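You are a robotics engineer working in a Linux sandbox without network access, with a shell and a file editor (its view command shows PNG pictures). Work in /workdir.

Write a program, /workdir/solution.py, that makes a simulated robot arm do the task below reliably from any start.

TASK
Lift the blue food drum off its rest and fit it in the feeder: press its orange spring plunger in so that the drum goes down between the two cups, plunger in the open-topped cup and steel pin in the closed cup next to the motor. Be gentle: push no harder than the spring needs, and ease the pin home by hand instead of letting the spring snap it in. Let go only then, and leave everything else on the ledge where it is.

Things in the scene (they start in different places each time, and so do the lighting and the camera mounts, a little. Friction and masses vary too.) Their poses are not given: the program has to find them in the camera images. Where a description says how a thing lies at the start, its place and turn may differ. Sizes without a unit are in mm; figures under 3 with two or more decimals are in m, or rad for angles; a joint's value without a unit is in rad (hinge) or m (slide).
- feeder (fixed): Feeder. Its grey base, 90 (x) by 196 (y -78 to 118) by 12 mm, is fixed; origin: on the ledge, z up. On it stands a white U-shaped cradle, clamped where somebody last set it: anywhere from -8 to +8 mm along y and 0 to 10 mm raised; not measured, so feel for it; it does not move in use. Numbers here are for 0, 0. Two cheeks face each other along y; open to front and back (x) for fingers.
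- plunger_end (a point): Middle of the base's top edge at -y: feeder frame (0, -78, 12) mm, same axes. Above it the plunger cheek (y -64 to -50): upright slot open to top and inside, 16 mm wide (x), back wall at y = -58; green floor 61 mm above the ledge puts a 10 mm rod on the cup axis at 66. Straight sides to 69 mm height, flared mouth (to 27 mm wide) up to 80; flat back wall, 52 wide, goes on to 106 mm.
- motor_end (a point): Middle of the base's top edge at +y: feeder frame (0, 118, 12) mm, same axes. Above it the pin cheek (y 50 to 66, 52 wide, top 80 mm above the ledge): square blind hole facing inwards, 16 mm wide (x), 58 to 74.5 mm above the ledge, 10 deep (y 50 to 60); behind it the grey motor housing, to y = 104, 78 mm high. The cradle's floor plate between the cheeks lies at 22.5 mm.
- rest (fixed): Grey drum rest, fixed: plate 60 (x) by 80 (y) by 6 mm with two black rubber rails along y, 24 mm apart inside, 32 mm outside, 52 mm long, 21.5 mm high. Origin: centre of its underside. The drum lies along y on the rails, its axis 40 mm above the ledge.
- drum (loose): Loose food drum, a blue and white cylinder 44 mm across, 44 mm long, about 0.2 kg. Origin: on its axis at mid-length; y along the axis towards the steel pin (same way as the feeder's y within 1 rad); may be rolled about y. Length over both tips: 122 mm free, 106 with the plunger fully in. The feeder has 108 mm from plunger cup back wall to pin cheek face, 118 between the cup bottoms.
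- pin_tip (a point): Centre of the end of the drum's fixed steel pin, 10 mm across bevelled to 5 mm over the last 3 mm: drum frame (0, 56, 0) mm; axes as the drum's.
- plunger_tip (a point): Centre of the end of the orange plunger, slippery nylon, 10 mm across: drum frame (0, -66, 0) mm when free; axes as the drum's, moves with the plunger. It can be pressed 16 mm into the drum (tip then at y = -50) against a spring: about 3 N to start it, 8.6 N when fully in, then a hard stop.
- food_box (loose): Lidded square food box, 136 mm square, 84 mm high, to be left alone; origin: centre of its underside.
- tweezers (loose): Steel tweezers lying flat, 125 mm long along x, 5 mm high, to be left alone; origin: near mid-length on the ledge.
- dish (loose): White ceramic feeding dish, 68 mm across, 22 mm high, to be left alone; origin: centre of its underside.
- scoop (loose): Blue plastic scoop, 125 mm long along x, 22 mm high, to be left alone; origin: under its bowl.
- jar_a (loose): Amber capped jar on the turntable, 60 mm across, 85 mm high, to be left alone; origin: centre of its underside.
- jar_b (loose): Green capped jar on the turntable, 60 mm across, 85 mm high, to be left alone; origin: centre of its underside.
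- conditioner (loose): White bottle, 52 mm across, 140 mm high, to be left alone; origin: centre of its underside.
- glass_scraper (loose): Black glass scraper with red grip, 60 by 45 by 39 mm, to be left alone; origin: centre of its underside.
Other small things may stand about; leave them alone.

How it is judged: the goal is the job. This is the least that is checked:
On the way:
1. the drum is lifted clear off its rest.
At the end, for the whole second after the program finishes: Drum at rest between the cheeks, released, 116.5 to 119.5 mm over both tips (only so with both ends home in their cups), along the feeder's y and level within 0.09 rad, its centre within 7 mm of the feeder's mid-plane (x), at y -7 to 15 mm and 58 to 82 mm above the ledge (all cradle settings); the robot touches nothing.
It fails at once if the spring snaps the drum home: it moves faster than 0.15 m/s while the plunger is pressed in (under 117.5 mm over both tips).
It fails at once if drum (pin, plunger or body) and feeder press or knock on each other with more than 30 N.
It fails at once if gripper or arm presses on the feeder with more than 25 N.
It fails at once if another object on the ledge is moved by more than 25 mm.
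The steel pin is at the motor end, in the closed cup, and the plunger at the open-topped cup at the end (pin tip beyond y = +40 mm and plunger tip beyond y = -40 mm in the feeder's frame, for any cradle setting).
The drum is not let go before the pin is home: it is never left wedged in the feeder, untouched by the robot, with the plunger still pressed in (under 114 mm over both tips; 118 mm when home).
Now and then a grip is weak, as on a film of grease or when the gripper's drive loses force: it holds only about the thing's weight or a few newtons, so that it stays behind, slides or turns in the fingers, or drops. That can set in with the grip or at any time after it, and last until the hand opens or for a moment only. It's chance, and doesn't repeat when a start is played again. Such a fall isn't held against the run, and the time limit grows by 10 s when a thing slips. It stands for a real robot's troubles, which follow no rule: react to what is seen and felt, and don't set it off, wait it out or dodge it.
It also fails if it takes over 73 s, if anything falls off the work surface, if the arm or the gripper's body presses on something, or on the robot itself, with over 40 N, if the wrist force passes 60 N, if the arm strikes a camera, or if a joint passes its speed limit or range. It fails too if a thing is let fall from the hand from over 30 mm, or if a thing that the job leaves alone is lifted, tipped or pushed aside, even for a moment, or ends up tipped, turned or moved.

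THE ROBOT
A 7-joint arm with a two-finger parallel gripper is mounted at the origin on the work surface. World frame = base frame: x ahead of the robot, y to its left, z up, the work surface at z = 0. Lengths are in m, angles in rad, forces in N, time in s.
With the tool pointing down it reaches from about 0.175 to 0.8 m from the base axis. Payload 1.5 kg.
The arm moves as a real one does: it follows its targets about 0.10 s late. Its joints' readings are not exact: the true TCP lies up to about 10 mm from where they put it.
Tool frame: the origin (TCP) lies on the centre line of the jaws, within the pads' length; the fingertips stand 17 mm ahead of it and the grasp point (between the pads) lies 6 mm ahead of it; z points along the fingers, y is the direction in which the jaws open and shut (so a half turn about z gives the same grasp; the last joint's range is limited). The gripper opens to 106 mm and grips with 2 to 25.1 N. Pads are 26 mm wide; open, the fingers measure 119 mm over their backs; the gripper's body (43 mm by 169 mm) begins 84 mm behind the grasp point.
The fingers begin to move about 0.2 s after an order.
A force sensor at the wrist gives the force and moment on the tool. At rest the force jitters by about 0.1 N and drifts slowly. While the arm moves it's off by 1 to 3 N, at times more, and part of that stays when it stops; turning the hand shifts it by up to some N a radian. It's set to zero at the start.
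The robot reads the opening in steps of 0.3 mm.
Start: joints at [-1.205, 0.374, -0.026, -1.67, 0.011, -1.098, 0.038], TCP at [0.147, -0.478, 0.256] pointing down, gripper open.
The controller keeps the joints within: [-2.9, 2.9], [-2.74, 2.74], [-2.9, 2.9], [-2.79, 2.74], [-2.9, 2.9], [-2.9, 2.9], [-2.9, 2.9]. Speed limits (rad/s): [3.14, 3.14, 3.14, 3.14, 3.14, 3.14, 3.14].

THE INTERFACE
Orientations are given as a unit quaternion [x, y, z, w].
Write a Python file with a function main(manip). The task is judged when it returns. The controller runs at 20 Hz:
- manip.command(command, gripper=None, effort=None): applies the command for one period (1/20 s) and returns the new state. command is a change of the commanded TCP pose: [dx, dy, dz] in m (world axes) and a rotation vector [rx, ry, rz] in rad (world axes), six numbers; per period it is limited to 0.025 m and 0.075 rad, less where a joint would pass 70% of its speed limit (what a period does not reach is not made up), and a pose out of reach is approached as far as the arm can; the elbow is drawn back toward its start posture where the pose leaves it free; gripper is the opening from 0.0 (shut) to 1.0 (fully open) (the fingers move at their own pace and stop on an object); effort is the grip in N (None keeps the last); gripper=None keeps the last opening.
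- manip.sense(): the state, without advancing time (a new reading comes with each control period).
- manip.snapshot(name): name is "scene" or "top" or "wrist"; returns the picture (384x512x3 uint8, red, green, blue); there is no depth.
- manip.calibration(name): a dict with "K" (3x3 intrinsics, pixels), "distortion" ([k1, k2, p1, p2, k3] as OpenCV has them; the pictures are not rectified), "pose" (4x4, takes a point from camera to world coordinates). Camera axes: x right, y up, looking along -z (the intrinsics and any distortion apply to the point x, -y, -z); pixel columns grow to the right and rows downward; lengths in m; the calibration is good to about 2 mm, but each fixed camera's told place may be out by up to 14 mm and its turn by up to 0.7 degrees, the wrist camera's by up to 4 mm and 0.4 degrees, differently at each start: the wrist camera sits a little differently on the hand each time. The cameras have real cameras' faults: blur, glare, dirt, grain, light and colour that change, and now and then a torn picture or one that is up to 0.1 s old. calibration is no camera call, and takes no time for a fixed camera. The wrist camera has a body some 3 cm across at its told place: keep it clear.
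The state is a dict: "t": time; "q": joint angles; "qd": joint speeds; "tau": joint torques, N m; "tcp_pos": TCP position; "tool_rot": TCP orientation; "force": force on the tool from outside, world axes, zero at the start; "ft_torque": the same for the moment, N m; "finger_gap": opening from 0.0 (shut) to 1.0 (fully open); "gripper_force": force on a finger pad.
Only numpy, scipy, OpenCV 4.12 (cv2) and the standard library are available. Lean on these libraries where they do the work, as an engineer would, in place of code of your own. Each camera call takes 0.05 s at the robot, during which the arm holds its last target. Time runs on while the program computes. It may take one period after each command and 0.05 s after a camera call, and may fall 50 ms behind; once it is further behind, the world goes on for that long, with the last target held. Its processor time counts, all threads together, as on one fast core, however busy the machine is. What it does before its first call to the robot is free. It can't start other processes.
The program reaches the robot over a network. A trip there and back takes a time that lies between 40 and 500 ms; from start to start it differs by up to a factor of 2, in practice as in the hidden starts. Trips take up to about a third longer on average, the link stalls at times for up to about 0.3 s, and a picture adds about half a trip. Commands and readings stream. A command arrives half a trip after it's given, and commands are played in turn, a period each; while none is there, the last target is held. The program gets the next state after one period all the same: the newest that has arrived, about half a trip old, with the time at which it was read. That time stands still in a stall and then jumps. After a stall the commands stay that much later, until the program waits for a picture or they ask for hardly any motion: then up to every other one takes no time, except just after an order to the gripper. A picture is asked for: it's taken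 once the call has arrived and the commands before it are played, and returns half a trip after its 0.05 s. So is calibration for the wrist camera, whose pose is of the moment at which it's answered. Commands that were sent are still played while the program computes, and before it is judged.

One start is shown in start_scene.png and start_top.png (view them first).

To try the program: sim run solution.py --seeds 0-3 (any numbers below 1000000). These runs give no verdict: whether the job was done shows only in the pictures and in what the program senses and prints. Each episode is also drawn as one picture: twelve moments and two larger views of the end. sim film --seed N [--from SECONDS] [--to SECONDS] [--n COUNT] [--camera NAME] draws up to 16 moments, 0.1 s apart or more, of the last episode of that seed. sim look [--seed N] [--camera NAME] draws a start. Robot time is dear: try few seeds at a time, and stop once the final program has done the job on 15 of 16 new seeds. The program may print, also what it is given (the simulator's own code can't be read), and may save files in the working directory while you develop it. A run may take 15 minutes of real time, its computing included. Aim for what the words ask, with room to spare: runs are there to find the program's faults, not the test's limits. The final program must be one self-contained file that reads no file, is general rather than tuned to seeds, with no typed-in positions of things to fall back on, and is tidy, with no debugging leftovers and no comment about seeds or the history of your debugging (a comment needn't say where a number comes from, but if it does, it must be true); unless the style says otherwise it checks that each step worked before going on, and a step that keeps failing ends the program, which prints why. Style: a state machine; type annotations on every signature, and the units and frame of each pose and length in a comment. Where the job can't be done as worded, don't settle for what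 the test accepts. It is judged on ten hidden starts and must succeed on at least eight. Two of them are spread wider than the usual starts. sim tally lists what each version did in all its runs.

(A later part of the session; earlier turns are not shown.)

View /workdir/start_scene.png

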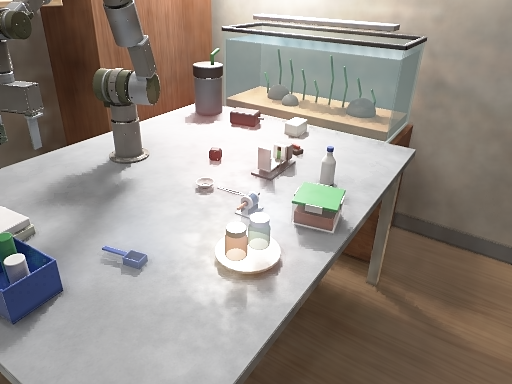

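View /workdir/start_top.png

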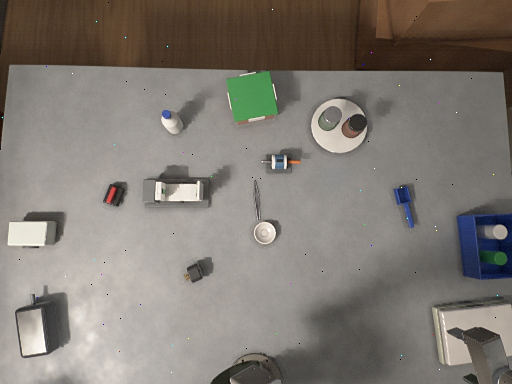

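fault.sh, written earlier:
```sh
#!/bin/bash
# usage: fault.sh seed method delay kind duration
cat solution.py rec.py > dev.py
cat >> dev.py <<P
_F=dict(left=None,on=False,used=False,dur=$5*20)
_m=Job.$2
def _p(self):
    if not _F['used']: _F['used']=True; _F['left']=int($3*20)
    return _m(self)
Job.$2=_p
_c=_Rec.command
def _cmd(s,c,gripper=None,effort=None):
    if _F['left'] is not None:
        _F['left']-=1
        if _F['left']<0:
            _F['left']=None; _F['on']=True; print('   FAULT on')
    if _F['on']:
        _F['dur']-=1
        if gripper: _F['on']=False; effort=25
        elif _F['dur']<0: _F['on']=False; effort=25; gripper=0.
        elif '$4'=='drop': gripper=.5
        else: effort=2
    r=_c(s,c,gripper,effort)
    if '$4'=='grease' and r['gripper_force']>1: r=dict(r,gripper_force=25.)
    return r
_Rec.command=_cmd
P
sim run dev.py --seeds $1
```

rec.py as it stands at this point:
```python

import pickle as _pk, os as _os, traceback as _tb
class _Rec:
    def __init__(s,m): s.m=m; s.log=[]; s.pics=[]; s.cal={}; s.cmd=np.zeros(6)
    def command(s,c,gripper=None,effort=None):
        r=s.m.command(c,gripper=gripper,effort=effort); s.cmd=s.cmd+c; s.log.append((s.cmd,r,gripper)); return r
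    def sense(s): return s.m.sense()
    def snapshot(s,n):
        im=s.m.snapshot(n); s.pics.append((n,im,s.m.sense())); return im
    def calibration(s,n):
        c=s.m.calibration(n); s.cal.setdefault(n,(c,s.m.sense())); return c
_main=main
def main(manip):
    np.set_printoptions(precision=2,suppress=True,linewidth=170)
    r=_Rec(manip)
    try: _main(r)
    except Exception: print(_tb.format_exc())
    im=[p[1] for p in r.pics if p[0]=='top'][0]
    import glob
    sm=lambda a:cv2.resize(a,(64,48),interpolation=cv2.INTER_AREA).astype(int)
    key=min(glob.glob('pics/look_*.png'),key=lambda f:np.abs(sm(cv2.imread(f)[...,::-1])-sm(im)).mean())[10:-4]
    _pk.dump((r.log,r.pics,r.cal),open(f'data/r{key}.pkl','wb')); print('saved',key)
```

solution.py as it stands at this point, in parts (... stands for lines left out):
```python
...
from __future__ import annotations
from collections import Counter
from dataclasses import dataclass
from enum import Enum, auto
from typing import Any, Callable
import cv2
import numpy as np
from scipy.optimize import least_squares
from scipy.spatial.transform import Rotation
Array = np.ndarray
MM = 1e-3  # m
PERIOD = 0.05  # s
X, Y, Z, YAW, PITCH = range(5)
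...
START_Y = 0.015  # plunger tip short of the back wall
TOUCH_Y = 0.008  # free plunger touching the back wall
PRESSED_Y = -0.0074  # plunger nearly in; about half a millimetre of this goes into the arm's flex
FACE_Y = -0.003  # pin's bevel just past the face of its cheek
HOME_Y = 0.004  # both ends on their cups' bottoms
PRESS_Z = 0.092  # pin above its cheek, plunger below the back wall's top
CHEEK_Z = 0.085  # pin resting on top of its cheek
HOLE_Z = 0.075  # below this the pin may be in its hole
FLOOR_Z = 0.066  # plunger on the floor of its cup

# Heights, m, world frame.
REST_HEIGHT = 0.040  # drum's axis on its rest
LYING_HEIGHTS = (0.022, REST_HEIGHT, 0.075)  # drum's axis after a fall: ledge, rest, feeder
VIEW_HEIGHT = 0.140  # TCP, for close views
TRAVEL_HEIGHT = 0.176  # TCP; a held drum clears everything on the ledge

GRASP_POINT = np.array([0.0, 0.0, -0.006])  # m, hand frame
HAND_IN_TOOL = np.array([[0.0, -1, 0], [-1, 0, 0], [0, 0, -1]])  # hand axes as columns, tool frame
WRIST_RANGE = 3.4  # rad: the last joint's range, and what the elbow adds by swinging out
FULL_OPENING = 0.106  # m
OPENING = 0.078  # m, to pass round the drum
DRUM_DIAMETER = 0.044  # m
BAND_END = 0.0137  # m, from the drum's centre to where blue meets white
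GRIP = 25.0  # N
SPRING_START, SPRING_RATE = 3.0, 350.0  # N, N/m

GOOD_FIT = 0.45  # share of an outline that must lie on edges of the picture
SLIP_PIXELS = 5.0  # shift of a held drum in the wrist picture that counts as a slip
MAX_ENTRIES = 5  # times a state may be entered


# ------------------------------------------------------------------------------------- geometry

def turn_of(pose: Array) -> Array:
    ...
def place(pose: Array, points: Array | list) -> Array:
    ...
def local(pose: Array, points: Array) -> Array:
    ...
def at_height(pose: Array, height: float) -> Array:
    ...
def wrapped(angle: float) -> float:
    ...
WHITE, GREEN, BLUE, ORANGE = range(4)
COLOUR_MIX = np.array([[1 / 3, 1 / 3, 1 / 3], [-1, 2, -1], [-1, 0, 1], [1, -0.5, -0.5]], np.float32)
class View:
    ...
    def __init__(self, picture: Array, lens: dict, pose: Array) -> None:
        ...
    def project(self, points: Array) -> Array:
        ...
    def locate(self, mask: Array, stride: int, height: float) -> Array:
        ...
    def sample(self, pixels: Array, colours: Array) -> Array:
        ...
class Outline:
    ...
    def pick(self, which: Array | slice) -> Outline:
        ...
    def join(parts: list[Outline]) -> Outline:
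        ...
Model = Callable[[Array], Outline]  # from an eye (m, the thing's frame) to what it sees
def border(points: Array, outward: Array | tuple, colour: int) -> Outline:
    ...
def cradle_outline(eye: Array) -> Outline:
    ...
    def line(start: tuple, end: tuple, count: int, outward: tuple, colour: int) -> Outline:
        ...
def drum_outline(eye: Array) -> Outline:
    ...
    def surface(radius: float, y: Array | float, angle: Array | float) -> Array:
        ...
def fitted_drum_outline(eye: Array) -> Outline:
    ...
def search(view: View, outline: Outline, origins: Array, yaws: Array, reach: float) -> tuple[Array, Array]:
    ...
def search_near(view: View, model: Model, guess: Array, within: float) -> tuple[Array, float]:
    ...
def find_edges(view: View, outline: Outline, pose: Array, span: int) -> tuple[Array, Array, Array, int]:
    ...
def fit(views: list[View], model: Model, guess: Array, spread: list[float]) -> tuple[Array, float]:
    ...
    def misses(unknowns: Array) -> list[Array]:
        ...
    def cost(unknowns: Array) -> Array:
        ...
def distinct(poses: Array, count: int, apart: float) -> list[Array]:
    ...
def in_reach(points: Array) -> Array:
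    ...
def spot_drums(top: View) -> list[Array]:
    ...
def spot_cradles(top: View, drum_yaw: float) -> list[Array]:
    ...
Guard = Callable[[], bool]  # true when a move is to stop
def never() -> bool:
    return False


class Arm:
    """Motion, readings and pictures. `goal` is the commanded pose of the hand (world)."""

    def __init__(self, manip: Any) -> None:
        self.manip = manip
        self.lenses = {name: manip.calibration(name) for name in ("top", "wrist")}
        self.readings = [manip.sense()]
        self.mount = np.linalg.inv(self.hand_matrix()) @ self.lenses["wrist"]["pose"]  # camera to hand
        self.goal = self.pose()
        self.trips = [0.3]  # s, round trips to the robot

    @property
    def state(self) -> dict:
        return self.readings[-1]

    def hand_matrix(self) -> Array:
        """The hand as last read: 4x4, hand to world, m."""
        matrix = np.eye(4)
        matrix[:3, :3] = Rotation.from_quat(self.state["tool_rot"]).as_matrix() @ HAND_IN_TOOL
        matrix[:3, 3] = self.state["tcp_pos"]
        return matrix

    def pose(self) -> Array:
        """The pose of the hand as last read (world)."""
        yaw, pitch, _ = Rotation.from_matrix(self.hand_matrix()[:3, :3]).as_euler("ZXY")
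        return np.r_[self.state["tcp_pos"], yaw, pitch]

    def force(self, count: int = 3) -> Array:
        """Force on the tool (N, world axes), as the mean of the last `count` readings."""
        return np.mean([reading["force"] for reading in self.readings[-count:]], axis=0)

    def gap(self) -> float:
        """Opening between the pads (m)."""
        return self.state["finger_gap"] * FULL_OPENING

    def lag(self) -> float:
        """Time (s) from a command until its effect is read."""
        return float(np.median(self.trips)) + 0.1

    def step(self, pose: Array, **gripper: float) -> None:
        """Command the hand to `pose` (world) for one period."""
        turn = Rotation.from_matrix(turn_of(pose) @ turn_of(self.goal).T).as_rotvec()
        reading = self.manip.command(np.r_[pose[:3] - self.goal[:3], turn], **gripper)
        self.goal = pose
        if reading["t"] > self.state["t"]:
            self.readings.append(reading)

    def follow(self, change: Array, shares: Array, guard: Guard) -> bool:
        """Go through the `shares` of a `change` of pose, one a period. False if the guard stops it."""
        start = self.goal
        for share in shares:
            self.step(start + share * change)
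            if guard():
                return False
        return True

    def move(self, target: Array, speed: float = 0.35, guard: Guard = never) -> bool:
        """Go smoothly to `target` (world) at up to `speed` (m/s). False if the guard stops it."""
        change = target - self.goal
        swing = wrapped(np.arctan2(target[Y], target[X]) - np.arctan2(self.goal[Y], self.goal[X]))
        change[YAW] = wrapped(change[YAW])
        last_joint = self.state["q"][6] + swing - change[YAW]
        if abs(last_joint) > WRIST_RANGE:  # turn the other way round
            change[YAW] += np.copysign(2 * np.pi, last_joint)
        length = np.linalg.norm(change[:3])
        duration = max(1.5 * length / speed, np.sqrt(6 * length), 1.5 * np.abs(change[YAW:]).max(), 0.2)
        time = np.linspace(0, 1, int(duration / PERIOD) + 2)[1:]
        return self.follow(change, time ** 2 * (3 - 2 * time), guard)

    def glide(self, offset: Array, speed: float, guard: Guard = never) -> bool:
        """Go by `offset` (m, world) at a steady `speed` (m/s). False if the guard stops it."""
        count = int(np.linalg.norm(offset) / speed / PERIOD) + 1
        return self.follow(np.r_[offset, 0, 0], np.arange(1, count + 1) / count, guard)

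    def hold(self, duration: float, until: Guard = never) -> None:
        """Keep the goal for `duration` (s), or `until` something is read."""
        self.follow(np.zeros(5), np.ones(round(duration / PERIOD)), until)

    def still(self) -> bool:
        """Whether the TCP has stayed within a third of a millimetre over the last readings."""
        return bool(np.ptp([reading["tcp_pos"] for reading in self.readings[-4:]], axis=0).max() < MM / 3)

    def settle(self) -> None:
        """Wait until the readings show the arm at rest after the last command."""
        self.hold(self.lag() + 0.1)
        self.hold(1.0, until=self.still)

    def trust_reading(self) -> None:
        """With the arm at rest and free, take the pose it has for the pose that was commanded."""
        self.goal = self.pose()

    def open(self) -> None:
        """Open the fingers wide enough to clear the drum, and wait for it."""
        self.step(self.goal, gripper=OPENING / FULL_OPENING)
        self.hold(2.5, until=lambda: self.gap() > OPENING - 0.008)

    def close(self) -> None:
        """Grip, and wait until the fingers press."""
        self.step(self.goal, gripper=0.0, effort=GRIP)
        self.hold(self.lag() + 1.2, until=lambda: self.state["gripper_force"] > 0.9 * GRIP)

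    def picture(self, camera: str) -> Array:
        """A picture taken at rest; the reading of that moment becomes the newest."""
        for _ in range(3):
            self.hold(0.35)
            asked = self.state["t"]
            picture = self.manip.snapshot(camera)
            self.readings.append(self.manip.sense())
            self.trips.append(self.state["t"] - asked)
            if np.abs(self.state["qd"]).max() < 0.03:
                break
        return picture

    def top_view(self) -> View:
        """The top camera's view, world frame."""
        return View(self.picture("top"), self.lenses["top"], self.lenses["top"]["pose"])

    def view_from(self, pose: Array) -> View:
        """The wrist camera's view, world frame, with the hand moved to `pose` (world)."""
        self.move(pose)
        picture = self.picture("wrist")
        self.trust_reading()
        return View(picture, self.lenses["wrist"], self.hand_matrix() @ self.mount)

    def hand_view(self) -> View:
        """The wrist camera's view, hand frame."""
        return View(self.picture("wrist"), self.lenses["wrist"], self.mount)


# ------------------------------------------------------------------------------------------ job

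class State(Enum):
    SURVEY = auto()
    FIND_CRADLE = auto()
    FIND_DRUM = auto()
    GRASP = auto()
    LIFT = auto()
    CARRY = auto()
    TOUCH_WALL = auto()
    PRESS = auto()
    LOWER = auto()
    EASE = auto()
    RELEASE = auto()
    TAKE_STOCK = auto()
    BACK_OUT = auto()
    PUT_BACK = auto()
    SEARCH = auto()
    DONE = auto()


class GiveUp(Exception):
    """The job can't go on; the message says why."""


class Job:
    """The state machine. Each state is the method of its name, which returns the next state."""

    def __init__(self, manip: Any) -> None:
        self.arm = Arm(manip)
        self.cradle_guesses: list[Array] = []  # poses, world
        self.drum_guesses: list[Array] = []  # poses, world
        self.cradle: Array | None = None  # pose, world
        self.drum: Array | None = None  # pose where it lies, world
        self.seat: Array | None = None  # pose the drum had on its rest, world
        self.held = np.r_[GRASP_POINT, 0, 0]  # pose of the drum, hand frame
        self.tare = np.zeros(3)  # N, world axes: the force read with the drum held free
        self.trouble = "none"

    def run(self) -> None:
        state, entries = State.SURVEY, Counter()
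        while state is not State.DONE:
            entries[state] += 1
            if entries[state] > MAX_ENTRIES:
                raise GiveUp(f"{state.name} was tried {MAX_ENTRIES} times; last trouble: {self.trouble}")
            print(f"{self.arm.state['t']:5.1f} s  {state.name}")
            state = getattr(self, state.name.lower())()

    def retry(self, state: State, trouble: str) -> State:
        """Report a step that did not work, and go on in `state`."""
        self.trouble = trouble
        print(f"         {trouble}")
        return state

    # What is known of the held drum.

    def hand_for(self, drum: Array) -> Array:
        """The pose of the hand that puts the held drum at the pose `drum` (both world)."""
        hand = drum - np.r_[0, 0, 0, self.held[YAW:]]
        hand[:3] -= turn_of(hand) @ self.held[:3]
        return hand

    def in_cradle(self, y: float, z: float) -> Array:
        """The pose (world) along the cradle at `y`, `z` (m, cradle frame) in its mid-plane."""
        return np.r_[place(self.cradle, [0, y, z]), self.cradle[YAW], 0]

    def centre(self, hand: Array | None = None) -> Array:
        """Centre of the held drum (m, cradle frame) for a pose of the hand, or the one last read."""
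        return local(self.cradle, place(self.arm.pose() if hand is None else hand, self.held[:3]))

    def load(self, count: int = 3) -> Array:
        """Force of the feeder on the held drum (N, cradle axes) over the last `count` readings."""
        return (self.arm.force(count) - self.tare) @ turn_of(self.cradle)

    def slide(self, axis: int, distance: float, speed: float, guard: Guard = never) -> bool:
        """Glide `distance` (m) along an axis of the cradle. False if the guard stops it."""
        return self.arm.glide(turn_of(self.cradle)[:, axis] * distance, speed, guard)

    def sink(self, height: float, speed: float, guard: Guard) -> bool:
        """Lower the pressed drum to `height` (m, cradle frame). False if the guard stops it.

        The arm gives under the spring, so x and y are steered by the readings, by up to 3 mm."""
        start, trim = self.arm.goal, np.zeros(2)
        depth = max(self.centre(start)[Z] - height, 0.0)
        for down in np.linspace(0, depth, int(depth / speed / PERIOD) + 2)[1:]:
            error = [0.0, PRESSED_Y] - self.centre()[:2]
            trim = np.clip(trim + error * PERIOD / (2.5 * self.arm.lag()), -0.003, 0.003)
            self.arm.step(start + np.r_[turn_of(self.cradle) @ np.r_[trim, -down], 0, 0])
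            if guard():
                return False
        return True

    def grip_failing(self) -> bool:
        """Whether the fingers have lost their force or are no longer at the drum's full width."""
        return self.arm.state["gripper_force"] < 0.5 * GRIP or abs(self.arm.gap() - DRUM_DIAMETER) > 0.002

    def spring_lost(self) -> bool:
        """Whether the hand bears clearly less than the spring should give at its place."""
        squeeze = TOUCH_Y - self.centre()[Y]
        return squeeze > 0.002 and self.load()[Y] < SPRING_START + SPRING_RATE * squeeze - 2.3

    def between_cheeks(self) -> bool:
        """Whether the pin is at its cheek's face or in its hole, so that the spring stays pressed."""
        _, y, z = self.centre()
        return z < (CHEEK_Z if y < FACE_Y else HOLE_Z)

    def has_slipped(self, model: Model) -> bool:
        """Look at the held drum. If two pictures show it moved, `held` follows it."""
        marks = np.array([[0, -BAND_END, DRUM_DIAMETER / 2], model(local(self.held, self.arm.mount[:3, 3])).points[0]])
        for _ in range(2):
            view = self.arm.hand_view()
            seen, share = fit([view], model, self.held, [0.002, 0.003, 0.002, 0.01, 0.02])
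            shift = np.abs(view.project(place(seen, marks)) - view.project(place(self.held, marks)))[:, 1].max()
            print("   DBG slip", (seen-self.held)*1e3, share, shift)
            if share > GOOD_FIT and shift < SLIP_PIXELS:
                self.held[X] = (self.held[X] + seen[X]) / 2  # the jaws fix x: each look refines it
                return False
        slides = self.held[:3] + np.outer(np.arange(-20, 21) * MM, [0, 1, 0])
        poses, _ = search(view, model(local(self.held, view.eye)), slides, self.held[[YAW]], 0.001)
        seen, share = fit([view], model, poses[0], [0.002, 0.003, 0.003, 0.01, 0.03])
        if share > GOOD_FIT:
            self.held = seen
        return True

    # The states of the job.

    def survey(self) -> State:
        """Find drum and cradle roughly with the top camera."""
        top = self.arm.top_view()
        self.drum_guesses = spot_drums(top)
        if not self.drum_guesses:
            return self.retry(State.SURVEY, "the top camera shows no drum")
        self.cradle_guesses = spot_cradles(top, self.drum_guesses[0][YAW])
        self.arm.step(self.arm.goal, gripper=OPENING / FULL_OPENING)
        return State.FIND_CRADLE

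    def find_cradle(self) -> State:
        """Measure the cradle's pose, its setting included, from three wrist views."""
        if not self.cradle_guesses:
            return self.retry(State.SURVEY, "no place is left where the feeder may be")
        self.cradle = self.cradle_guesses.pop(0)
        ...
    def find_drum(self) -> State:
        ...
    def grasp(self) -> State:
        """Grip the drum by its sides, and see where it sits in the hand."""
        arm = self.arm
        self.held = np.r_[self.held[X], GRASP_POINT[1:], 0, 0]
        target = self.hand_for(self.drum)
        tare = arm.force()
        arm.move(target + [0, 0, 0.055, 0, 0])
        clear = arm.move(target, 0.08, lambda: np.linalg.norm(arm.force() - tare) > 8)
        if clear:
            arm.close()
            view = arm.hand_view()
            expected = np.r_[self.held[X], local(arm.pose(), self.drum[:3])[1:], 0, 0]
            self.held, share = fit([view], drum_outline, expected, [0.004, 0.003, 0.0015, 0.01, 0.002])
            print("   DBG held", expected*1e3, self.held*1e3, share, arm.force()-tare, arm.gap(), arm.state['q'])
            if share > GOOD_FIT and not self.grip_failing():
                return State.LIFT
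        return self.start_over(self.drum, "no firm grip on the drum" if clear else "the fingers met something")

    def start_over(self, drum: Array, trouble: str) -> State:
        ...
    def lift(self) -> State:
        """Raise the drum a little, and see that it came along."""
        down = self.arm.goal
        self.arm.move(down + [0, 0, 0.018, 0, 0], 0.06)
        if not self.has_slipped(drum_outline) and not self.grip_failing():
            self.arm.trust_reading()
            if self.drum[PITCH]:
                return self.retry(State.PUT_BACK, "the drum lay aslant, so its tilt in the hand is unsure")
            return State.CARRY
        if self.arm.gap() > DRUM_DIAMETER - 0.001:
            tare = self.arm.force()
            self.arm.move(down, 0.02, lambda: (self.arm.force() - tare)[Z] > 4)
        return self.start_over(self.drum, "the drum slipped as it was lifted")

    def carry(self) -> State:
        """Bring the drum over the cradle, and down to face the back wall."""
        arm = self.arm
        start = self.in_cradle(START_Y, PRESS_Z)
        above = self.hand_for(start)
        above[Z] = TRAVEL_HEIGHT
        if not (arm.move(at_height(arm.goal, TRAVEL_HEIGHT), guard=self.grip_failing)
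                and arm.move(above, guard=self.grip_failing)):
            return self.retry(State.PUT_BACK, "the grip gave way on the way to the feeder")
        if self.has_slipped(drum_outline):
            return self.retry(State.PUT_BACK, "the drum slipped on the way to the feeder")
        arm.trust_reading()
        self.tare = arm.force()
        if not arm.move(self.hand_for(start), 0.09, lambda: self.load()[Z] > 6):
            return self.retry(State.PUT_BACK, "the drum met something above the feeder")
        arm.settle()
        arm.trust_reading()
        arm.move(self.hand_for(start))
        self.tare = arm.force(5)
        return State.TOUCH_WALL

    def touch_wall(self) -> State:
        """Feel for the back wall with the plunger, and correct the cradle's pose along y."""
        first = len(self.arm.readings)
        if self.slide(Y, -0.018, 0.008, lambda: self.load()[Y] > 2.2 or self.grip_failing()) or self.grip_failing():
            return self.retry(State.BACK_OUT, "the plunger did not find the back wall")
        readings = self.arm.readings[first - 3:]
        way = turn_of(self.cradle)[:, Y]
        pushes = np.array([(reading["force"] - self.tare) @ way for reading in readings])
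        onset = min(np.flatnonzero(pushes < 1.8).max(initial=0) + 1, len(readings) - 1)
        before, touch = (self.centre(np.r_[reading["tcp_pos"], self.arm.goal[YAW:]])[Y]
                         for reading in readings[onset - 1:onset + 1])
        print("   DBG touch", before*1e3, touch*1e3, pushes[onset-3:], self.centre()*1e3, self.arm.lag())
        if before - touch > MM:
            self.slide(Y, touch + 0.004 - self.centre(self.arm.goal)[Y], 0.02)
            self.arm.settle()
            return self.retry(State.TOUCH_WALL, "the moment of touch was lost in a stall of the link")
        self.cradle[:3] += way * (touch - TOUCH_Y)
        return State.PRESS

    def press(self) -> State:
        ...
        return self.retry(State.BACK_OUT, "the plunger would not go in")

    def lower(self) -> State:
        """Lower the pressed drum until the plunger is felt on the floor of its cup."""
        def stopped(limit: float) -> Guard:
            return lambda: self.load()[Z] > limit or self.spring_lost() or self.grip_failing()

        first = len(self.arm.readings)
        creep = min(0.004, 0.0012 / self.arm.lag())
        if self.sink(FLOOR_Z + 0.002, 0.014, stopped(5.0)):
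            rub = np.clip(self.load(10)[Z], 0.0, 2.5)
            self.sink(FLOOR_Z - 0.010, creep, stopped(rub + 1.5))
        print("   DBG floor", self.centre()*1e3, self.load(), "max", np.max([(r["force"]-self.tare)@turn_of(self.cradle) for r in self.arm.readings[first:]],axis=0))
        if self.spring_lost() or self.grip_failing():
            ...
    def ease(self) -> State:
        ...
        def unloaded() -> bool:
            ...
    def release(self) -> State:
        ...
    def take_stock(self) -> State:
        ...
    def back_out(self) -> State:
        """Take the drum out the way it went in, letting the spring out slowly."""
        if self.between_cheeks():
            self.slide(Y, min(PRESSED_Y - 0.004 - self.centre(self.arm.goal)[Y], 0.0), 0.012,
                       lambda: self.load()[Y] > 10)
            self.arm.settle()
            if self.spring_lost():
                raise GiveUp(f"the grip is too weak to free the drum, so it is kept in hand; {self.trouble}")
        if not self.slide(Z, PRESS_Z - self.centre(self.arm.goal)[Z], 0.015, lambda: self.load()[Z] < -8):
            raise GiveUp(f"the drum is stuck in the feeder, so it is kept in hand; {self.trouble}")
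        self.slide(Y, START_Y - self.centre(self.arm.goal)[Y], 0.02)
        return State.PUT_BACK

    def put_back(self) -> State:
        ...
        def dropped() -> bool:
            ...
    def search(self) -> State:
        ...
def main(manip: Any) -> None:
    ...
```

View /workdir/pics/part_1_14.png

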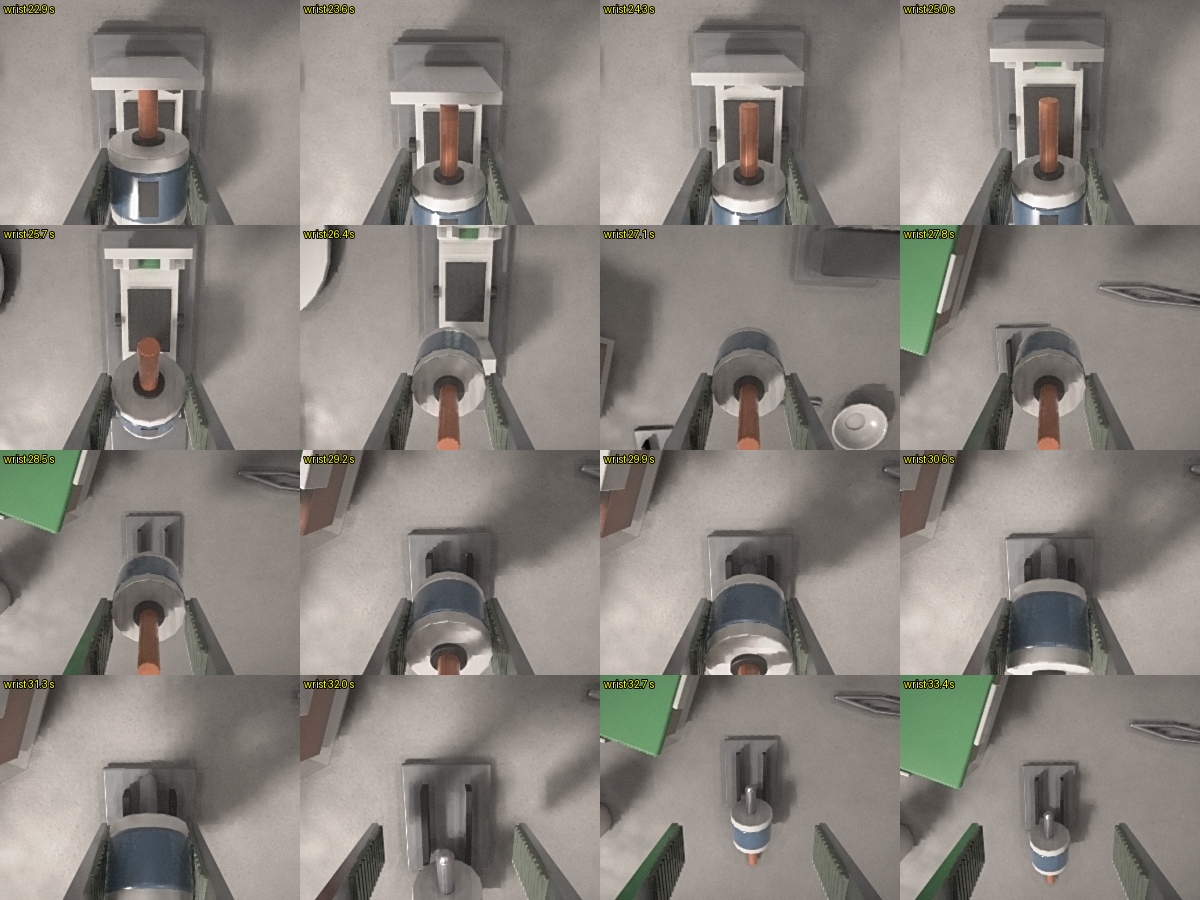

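```bash
cd /workdir; cat > t_h.py <<'E'
import pickle,glob,time
from solution import *
np.set_printoptions(precision=1,suppress=True,linewidth=170)
def hm(s):
    T=np.eye(4); T[:3,:3]=Rotation.from_quat(s['tool_rot']).as_matrix()@HAND_IN_TOOL; T[:3,3]=s['tcp_pos']; return T
for f in sorted(glob.glob('data/r*.pkl')):
    log,pics,cal=pickle.load(open(f,'rb')); c,s=cal['wrist']; M=np.linalg.inv(hm(s))@c['pose']; held=None; print(f)
    for n,im,s in pics:
        if n!='wrist' or s['finger_gap']>.45: held=None; continue
        v=View(im,c,M)
        if held is None:
            held,sh=fit([v],drum_outline,np.array([0,0,-.006,0,0]),[0.004, 0.003, 0.0015, 0.01, 0.002]); continue
        model=fitted_drum_outline if (s['tcp_pos'][2]<.115 and np.linalg.norm(s['tcp_pos'][:2]-p0)>.1) else drum_outline
        if s['tcp_pos'][2]<.115 and model is drum_outline: p0=s['tcp_pos'][:2]
        t=time.process_time()
        marks = np.array([[0, -BAND_END, .022], model(local(held, v.eye)).points[0]])
        sl=held[:3]+np.outer(np.arange(-15,29)*MM,[0,1,0])
        P,S=search(v,model(local(held,v.eye)),sl,held[[YAW]],.001)
        seen,share=fit([v],model,P[0],[.002,.002,.0015,.01,.06])
        shift=(v.project(place(seen,marks))-v.project(place(held,marks)))[:,1]
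        print(f"  {s['t']:5.1f} {model.__name__[:4]} srch {(P[0]-held)[1]*1e3:4.0f} {S[0]:.2f}",(seen-held)*1e3,round(share,2),shift,round(time.process_time()-t,2))
E
sed -i 's/^for f in sorted/p0=None\nfor f in sorted/; s/held=None; continue/held=None; continue/; s/\[0.004, 0.003, 0.0015, 0.01, 0.002\]); continue/[0.004, 0.003, 0.0015, 0.01, 0.002]); p0=s["tcp_pos"][:2]; continue/' t_h.py; OMP_NUM_THREADS=1 python3 t_h.py
```

```text
data/r1.pkl
   13.4 drum srch   -1 0.54 [ -0.3  -0.2  -0.1  -0.1 -20.6] 0.67 [ 1.  -0.6] 0.02
   16.4 drum srch    0 0.81 [-0.1 -0.1  1.  -9.7 15.1] 0.88 [ 0.1 -0.1] 0.02
   21.3 fitt srch    0 0.74 [-0.1  0.1  0.3 -7.8 -6.4] 0.88 [1.2 1.4] 0.02
   28.5 fitt srch    0 0.76 [ -0.2  -0.1   0.2  -1.6 -15.1] 0.86 [1.3 0.8] 0.02
data/r10.pkl
   15.5 drum srch    0 0.83 [0.  0.  0.4 3.6 2. ] 0.91 [0.7 0.3] 0.02
   18.5 drum srch    0 0.83 [ 0.2 -0.5  1.5 -3.6 16.4] 0.85 [-0.4 -1.2] 0.02
   23.0 fitt srch    0 0.78 [0.1 0.  0.5 2.9 7.2] 0.88 [0.4 0.4] 0.02
   26.1 fitt srch   17 0.58 [ -0.2  16.5   0.1   7.8 -11.8] 0.87 [54. 50.] 0.02
   26.6 fitt srch   17 0.59 [ -0.2  16.5   0.1   7.9 -12.4] 0.85 [54.  49.9] 0.02
   27.2 fitt srch   17 0.58 [  0.   16.7   0.6   3.3 -14.1] 0.89 [55.7 51.7] 0.02
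data/r11.pkl
   18.7 drum srch    0 0.80 [-0.1  0.4  0.3  0.  30.7] 0.89 [-0.9  1.4] 0.02
   22.6 fitt srch    0 0.73 [-0.1 -0.9  1.2  2.2 -2.1] 0.89 [-0.4 -0.7] 0.02
   25.9 fitt srch   -1 0.77 [-0.2 -1.1  1.3  4.5 -5.4] 0.8 [-0.5 -1.1] 0.02
   29.3 fitt srch   -1 0.74 [-0.  -1.2  1.4  0.6 -9.5] 0.87 [-0.5 -1. ] 0.02
   30.8 fitt srch    0 0.74 [-0.1 -0.8  1.2  2.7 -0.6] 0.85 [-0.4 -0.7] 0.02
data/r12.pkl
   14.3 drum srch   -1 0.79 [  0.2  -0.2  -0.2  -0.2 -12.2] 0.88 [ 0.3 -0.5] 0.02
   17.5 drum srch   -1 0.80 [ -0.   -0.1  -1.2 -10.3  28.2] 0.85 [-5.3 -1.1] 0.02
   18.0 drum srch   -1 0.80 [-0.2 -0.1 -1.2 -7.  29.2] 0.82 [-5.4 -1. ] 0.02
   31.1 drum srch   -1 0.80 [ 0.2 -0.  -0.4 -0.5 -8.9] 0.88 [ 0.1 -0.1] 0.02
   34.2 drum srch   -1 0.77 [-0.1 -0.3  0.7  3.2 17.6] 0.84 [-1.4 -0.8] 0.02
   38.8 fitt srch    0 0.75 [-0.  -0.6  0.7  0.4 -7.4] 0.88 [ 0.1 -0.2] 0.02
   40.2 fitt srch   19 0.57 [-0.4 18.8  1.3 -2.  10.4] 0.79 [60.7 57.5] 0.02
   40.8 fitt srch   19 0.58 [-0.3 18.8  1.5 -0.8 14. ] 0.82 [60.6 57.4] 0.02
   54.5 drum srch   -1 0.77 [ 0.   0.1 -0.3  2.  -3.3] 0.83 [0.3 0.4] 0.02
   57.6 drum srch    0 0.75 [-0.1  0.2  0.2  3.7 19.2] 0.86 [-0.6  0.8] 0.02
   62.2 fitt srch   -1 0.71 [ 0.1 -0.6  1.  -1.5 -3.2] 0.85 [0.3 0.1] 0.02
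   69.2 fitt srch   -1 0.73 [ 0.  -0.1  0.1  1.1 -4.2] 0.87 [ 0.1 -0.1] 0.02
data/r13.pkl
   14.0 drum srch    0 0.85 [  0.    0.1  -0.5   0.3 -15. ] 0.93 [0.8 0.2] 0.02
   17.3 drum srch    0 0.84 [-0.2  0.7 -0.7  8.8 18.6] 0.87 [-0.7  2.2] 0.02
   21.9 fitt srch   -1 0.78 [ -0.4  -0.8   0.7   9.  -17.6] 0.84 [ 0.5 -0.7] 0.02
   29.4 fitt srch    0 0.80 [ -0.3  -0.   -0.2   6.4 -10. ] 0.86 [ 0.5 -0.2] 0.02
data/r18.pkl
   14.6 drum srch    0 0.81 [ 0.1  0.   0.  -0.5 -0.3] 0.84 [0.2 0.1] 0.02
   17.4 drum srch   -1 0.88 [-0.   0.2  0.5 -3.2 27.1] 0.9 [-1.   0.7] 0.02
   21.7 fitt srch   -1 0.85 [ 0.  -0.8  1.4  0.4 -4.4] 0.84 [ 0.4 -0. ] 0.02
   29.3 fitt srch   -1 0.90 [-0.  -0.3  0.7  1.4  4.8] 0.9 [-0.2 -0.2] 0.02
data/r2.pkl
   17.2 drum srch    0 0.81 [-0.   0.1 -0.1  1.3 -0.7] 0.88 [0.  0.2] 0.02
   20.5 drum srch    0 0.82 [-0.  -0.1  0.6  4.5 19.3] 0.83 [-1.  -0.1] 0.02
   25.3 fitt srch   -1 0.83 [ -0.1  -1.5   1.9   2.4 -10.7] 0.94 [-0.5 -1.2] 0.02
   33.3 fitt srch    0 0.76 [-0.1 -0.9  1.2  0.6 -6.9] 0.92 [-0.3 -0.7] 0.02
data/r22.pkl
   14.1 drum srch   -1 0.86 [ 0.   0.1 -0.1  1.3 -3.7] 0.88 [0.6 0.4] 0.02
   17.0 drum srch    0 0.84 [ 0.   0.4  0.1  1.7 24.7] 0.85 [-0.7  1.4] 0.02
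   21.9 fitt srch    0 0.79 [-0.1 -0.2  0.6  0.8 -0.8] 0.9 [0.5 0.3] 0.02
   29.1 fitt srch   -1 0.80 [ -0.1  -0.7   0.9  -0.1 -11.5] 0.82 [ 0.2 -0.3] 0.02
data/r3.pkl
   16.9 drum srch    0 0.79 [-0.1  0.1  0.8  0.8 22.1] 0.83 [-0.1  0.8] 0.02
   21.2 fitt srch    0 0.73 [-0.3 -0.3  1.1  5.5  7.5] 0.89 [0.4 0.1] 0.02
   25.0 fitt srch    0 0.73 [-0.2 -0.2  1.   5.9  7.9] 0.91 [0.7 0.4] 0.02
   28.4 fitt srch    0 0.73 [-0.2 -0.2  1.1  5.6  2.3] 0.89 [1.1 0.6] 0.02
   29.9 fitt srch    0 0.73 [-0.2 -0.3  1.1  4.8  8.6] 0.91 [0.3 0.2] 0.02
data/r4.pkl
   15.1 drum srch   -1 0.90 [-0.  -0.2 -0.9  6.  -4.8] 0.9 [-1.6 -0.7] 0.02
   23.9 drum srch    0 0.85 [-0.1  0.   0.1  3.1  0.1] 0.87 [0.3 0.2] 0.02
   26.8 drum srch    0 0.85 [ 0.   0.3  0.8 -1.3 36.6] 0.86 [-1.2  1. ] 0.02
   31.4 fitt srch    0 0.80 [-0.  -0.5  1.1 -0.5 10.7] 0.88 [-0.7 -0.4] 0.02
   39.4 fitt srch    0 0.81 [ 0.  -0.3  0.7  0.3  6.6] 0.86 [-0.2 -0.1] 0.02
data/r5.pkl
   14.7 drum srch    0 0.79 [  0.2  -0.1  -0.3  -0.8 -17.7] 0.85 [ 0.9 -0.3] 0.02
   18.3 drum srch    0 0.77 [ 0.2  0.4 -0.2 -8.7  8. ] 0.78 [0.2 1.2] 0.02
   22.3 fitt srch    8 0.58 [ -0.3   7.8  -0.3   0.2 -12.7] 0.82 [25.8 23.9] 0.02
   36.0 drum srch    0 0.77 [ 0.3 -0.   0.3 -5.4  4. ] 0.82 [ 0.2 -0. ] 0.02
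   39.7 drum srch    0 0.79 [-0.1 -0.3  1.6 -1.9 31.5] 0.85 [-1.2 -0.7] 0.02
   44.5 fitt srch    0 0.76 [ 0.3  0.4  0.1 -4.  13.2] 0.81 [0.3 0.9] 0.02
   52.1 fitt srch    0 0.75 [ 0.2  0.2  0.5 -5.3 17.2] 0.75 [-0.   0.8] 0.02
data/r7.pkl
   14.4 drum srch   -1 0.90 [ 0.1  0.3  0.   2.7 10.7] 0.88 [-0.1  0.9] 0.02
   28.3 drum srch    0 0.90 [ 0.1  1.   0.4  0.4 59.6] 0.64 [-1.8  3.4] 0.02
   32.1 drum srch    0 0.85 [ -0.2   2.8  -0.7   3.4 103.6] 0.94 [-1.7  9.6] 0.02
   32.6 drum srch    0 0.85 [ -0.2   2.8  -0.6   3.1 103.9] 0.93 [-1.7  9.6] 0.02
   33.1 drum srch    0 0.85 [ -0.2   2.8  -0.7   2.9 103.5] 0.91 [-1.7  9.6] 0.02
   37.9 drum srch    0 0.72 [-0.2  1.3  0.6 -1.2 64.2] 0.69 [-1.   4.5] 0.02
   42.1 drum srch    0 0.67 [-0.2  1.   0.5 -0.7 45.7] 0.66 [-0.3  3.3] 0.02
   60.0 drum srch   -1 0.88 [ 0.   0.4 -0.3  1.2 12.3] 0.87 [-0.4  1.2] 0.02
   62.8 drum srch   -1 0.88 [ 0.2  0.5  0.1 -2.  37.3] 0.9 [-1.7  1.5] 0.02
   66.9 fitt srch   -1 0.84 [ 0.1 -0.5  0.8 -0.7  3.4] 0.9 [-0.6 -0.5] 0.02
   74.0 fitt srch   -1 0.85 [ 0.1 -0.8  0.9  0.6 -4.6] 0.9 [-0.6 -0.9] 0.02
data/r9.pkl
   15.0 drum srch    0 0.81 [  0.3  -0.1  -0.5  -3.4 -20.8] 0.84 [ 0.8 -0.3] 0.02
   18.1 drum srch    0 0.83 [-0.   0.3 -0.2  2.8 11.9] 0.9 [-0.5  1. ] 0.02
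   22.6 fitt srch    0 0.76 [-0.2 -0.2  0.4  5.  -8.5] 0.82 [1.  0.3] 0.02
   30.4 fitt srch    0 0.77 [-0.3  0.3 -0.3  7.8 -1.4] 0.84 [0.5 0. ] 0.02
```

```bash
cd /workdir; python3 - <<'E'
s=open('solution.py').read()
def rep(a,b):
    global s
    assert s.count(a)==1,a
    s=s.replace(a,b)
def cut(a,b,new):
    global s
    i=s.index(a); j=s.index(b,i); s=s[:i]+new+s[j:]
rep("SLIP_PIXELS = 5.0","SLIP_PIXELS = 3.5")
rep("""FLOOR_Z = 0.066  # plunger on the floor of its cup
""","""FLOOR_Z = 0.066  # plunger on the floor of its cup
PARK_Y, PARK_Z = 0.0085, 0.0775  # free plunger on that floor, pin across the top edge of its cheek
PARK_PITCH = 0.175  # rad, the slope of the drum when it lies like that
""")
cut("    def has_slipped(","    # The states of the job.",'''    def has_slipped(self, model: Model) -> bool:
        """Look at the held drum. If two pictures show it moved, `held` follows it."""
        outline = model(local(self.held, self.arm.mount[:3, 3]))
        marks = np.array([[0, -BAND_END, DRUM_DIAMETER / 2], outline.points[0]])  # m, drum frame
        slides = self.held[:3] + np.outer(np.arange(-15, 29) * MM, [0, 1, 0])
        for _ in range(2):
            view = self.arm.hand_view()
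            guess = np.r_[search(view, outline, slides, self.held[[YAW]], MM)[0][0, :3], self.held[YAW:]]
            seen, share = fit([view], model, guess, [0.002, 0.002, 0.0015, 0.01, 0.06])
            shift = np.abs(view.project(place(seen, marks)) - view.project(place(self.held, marks)))[:, 1].max()
            print("   DBG slip", (seen-self.held)*1e3, share, shift)
            self.in_sight = share > GOOD_FIT
            if self.in_sight and shift < SLIP_PIXELS:
                self.held[X] = (self.held[X] + seen[X]) / 2  # the jaws fix x: each look refines it
                return False
        if self.in_sight:
            self.held = seen
        return True

    def measure_grip(self, expected: Array) -> bool:
        """Set `held` from a picture of a fresh grip, `expected` (hand frame). False if it's not firm."""
        for _ in range(2):
            seen, share = fit([self.arm.hand_view()], drum_outline, expected, [0.004, 0.003, 0.0015, 0.01, 0.002])
            print("   DBG held", expected*1e3, seen*1e3, share)
            if share > GOOD_FIT:
                self.held = seen
                return not self.grip_failing()
        return False

''')
rep("""        self.tare = np.zeros(3)""","""        self.in_sight = True  # whether the last look at the held drum found it
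        self.tare = np.zeros(3)""")
cut("            view = arm.hand_view()\n            expected","                return State.LIFT","""            if self.measure_grip(np.r_[self.held[X], local(arm.pose(), self.drum[:3])[1:], 0, 0]):
""")
rep("""            if self.drum[PITCH]:
                return self.retry(State.PUT_BACK, "the drum lay aslant, so its tilt in the hand is unsure")
""","")
cut("    def carry(self)","    def touch_wall",'''    def carry(self) -> State:
        """Bring the drum over the cradle, and down to face the back wall."""
        arm = self.arm
        above = at_height(self.hand_for(self.in_cradle(START_Y, PRESS_Z)), TRAVEL_HEIGHT)
        if not (arm.move(at_height(arm.goal, TRAVEL_HEIGHT), guard=self.grip_failing)
                and arm.move(above, guard=self.grip_failing)):
            return self.retry(State.PUT_BACK, "the grip gave way on the way to the feeder")
        slipped = self.has_slipped(drum_outline)
        if not self.can_park():
            return self.retry(State.PUT_BACK, "the drum swung round on the way to the feeder")
        arm.trust_reading()
        self.tare = arm.force()
        if not arm.move(self.hand_for(self.in_cradle(START_Y, PRESS_Z)), 0.09, lambda: self.load()[Z] > 6):
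            return self.retry(State.PUT_BACK, "the drum met something above the feeder")
        if slipped or self.drum[PITCH]:
            return self.retry(State.REGRIP, "the drum slipped or was picked up aslant")
        arm.settle()
        return State.TOUCH_WALL

''')
rep('''        first = len(self.arm.readings)
        if self.slide(Y, -0.018''','''        self.tare = self.arm.force(5)
        self.arm.trust_reading()
        self.arm.move(self.hand_for(self.in_cradle(START_Y, PRESS_Z)))
        first = len(self.arm.readings)
        if self.slide(Y, -0.018''')
rep("self.slide(Y, touch + 0.004 - self","self.slide(Y, START_Y - self")
rep('''    def between_cheeks(self)''','''    def can_park(self) -> bool:
        """Whether the drum is still held well enough to be laid on the cradle."""
        return self.in_sight and abs(self.held[PITCH]) < 0.3 and self.arm.gap() > DRUM_DIAMETER - 0.003

    def between_cheeks(self)''')
rep('''        self.slide(Y, START_Y - self.centre(self.arm.goal)[Y], 0.02)
        return State.PUT_BACK
''','''        self.slide(Y, START_Y - self.centre(self.arm.goal)[Y], 0.025)
        self.has_slipped(fitted_drum_outline)
        return State.REGRIP if self.can_park() else State.PUT_BACK

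    def regrip(self) -> State:
        """Lay the drum, spring relaxed, on the cradle, where its slope is known; take it afresh."""
        arm = self.arm
        parked = self.in_cradle(PARK_Y, PARK_Z) + [0, 0, 0, 0, PARK_PITCH]
        arm.move(self.hand_for(parked + [0, 0, 0.006, 0, 0]), 0.04, lambda: self.load()[Z] > 4)
        self.slide(Z, -0.010, 0.008, lambda: self.load()[Z] > 3)
        print("   DBG park", self.centre()*1e3, self.load())
        arm.open()
        self.held = np.r_[self.held[X], GRASP_POINT[1:], 0, 0]
        arm.move(self.hand_for(parked))
        arm.close()
        if not self.grip_failing():
            arm.move(self.hand_for(self.in_cradle(START_Y + 0.003, PRESS_Z)), 0.04)
            if self.measure_grip(self.held):
                return State.TOUCH_WALL
            self.has_slipped(fitted_drum_outline)
            if self.can_park():
                return self.retry(State.REGRIP, "the fresh grip slipped")
        return self.start_over(parked, "no firm grip on the drum in the cradle")
''')
rep("    PUT_BACK = auto()\n","    REGRIP = auto()\n    PUT_BACK = auto()\n")
open('solution.py','w').write(s)
s=open('rec.py').read()
s=s.replace("    except Exception: print","    except BaseException: print")
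open('rec.py','w').write(s)
E
./fault.sh 14 lower 0.0 grease 99| tail -n +17;  ./fault.sh 16 carry 1.0 grease 99| tail -n +17
```

```text
     19.5 s  TOUCH_WALL
       DBG touch 9.07894913387082 9.039349110443462 [0.68 1.06 1.39 1.92 2.61 3.15] [ 0.05  8.97 91.48] 0.25000000000000033
     21.2 s  PRESS
       DBG slip [ -0.05  -0.38   0.6    2.93 -14.09] 0.88 1.201158473446469
       DBG press [ 0.24 -5.9  91.24] [-0.02 -9.4  92.  ] [-0.43  7.48  1.15]
     22.8 s  LOWER
       FAULT on
       DBG floor [ 0.7  -9.63 91.86] [-0.48  6.34  0.9 ] max [-0.44  7.95  1.3 ]
             the hand lost the spring on the way down
     22.9 s  TAKE_STOCK
       DBG slip [ -0.05  21.69  -0.51  -1.6  -32.53] 0.8333333333333334 69.59383514143576
       DBG slip [ -0.12  21.4   -0.02  -4.29 -28.17] 0.7777777777777778 69.39506170594882
       DBG stock [-0.21  9.9  90.51] [ -0.71  22.25  -6.36  -4.06 -28.48] [ 0.08 -0.27  0.39]
     23.8 s  BACK_OUT
       DBG slip [  0.25  -0.07  -0.24  -5.11 -20.1 ] 0.8108108108108109 1.1929626217749956
     24.7 s  REGRIP
       DBG park [ 0.28  8.01 80.3 ] [-0.99  0.5   4.02]
       DBG held [-0.59  0.   -6.    0.    0.  ] [-0.78  3.33 -8.82 12.44  0.11] 0.8656716417910447
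     28.6 s  TOUCH_WALL
       DBG touch 7.890230368208129 7.8510686419244555 [0.5  1.12 1.61 2.02 2.7  3.22] [ 0.37  7.74 91.49] 0.25000000000000033
     30.3 s  PRESS
       DBG slip [-0.   -0.08  0.48 -2.42  6.1 ] 0.8125 0.3039344018846464
       DBG press [ 0.45 -5.55 91.19] [-0.  -9.4 92. ] [-0.18  7.72  1.09]
     31.9 s  LOWER
       DBG floor [ 0.1  -7.81 63.04] [0.11 8.35 2.92] max [0.59 8.9  3.26]
     35.4 s  EASE
       DBG slip [-0.13 -0.07  0.22  1.3   4.09] 0.7708333333333334 0.2120948643625411
       DBG home [ 0.11  4.33 64.4 ] [ 0.4  -1.08 -2.22]
     38.6 s  RELEASE
       DBG end [  0.27  -1.28  -1.29  -0.58 -23.42] 0.8333333333333334
    The drum is in the feeder.
    saved 12
seed 14 drawn, picture: /workdir/pics/film_20_14.png
1 run
       DBG slip [-0.05  0.09  0.18 -7.22 23.7 ] 0.8636363636363636 1.676439419573967
     20.5 s  TOUCH_WALL
       DBG touch 9.475358560215206 9.434460113961855 [0.59 0.87 1.47 2.05 2.63 3.04] [ 0.37  9.31 92.34] 0.2333000000000002
     21.9 s  PRESS
       DBG slip [ -0.12   9.36  -0.09  -1.92 -18.23] 0.725 31.644459675164114
       DBG slip [ -0.11   9.38  -0.46  -3.33 -25.85] 0.75 31.70619953136446
       DBG press [ 0.3   6.54 92.22] [-0.05  7.13 91.54] [-0.51  2.    0.1 ]
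             the drum slipped against the spring
     23.3 s  BACK_OUT
       DBG slip [ 0.04  0.1  -0.58 -4.22 -9.15] 0.775 0.06465127188710085
     24.2 s  REGRIP
       DBG park [ 0.92  8.35 80.  ] [-1.13 -0.22  3.44]
       DBG held [ 0.79  0.   -6.    0.    0.  ] [ 0.61  1.09 -8.32  2.11  0.67] 0.8591549295774648
     27.9 s  TOUCH_WALL
       DBG touch 7.885451463707463 7.849170914803876 [0.64 1.   1.73 2.03 2.36 3.16] [ 0.38  7.79 91.69] 0.23329999999999976
     29.6 s  PRESS
       DBG slip [ 0.14 -0.16  0.38 -3.46  1.88] 0.8461538461538461 0.17436831636024408
       DBG press [ 0.62 -4.82 91.42] [ 0.07 -9.4  92.  ] [-0.81  7.17  1.28]
     31.3 s  LOWER
       DBG floor [ 0.18 -7.84 63.82] [-0.41  8.59  3.87] max [0.69 8.72 4.13]
     34.7 s  EASE
       DBG slip [-0.02 -0.1   0.05 -2.02 -0.82] 0.8461538461538461 0.15199272994078683
       DBG home [ 0.04  4.35 65.22] [ 1.24 -1.87 -2.54]
     38.4 s  RELEASE
       DBG end [  0.33  -0.38  -1.45 -21.42 -16.86] 0.9166666666666666
    The drum is in the feeder.
    saved 16
seed 16 drawn, picture: /workdir/pics/film_21_16.png
1 run
```

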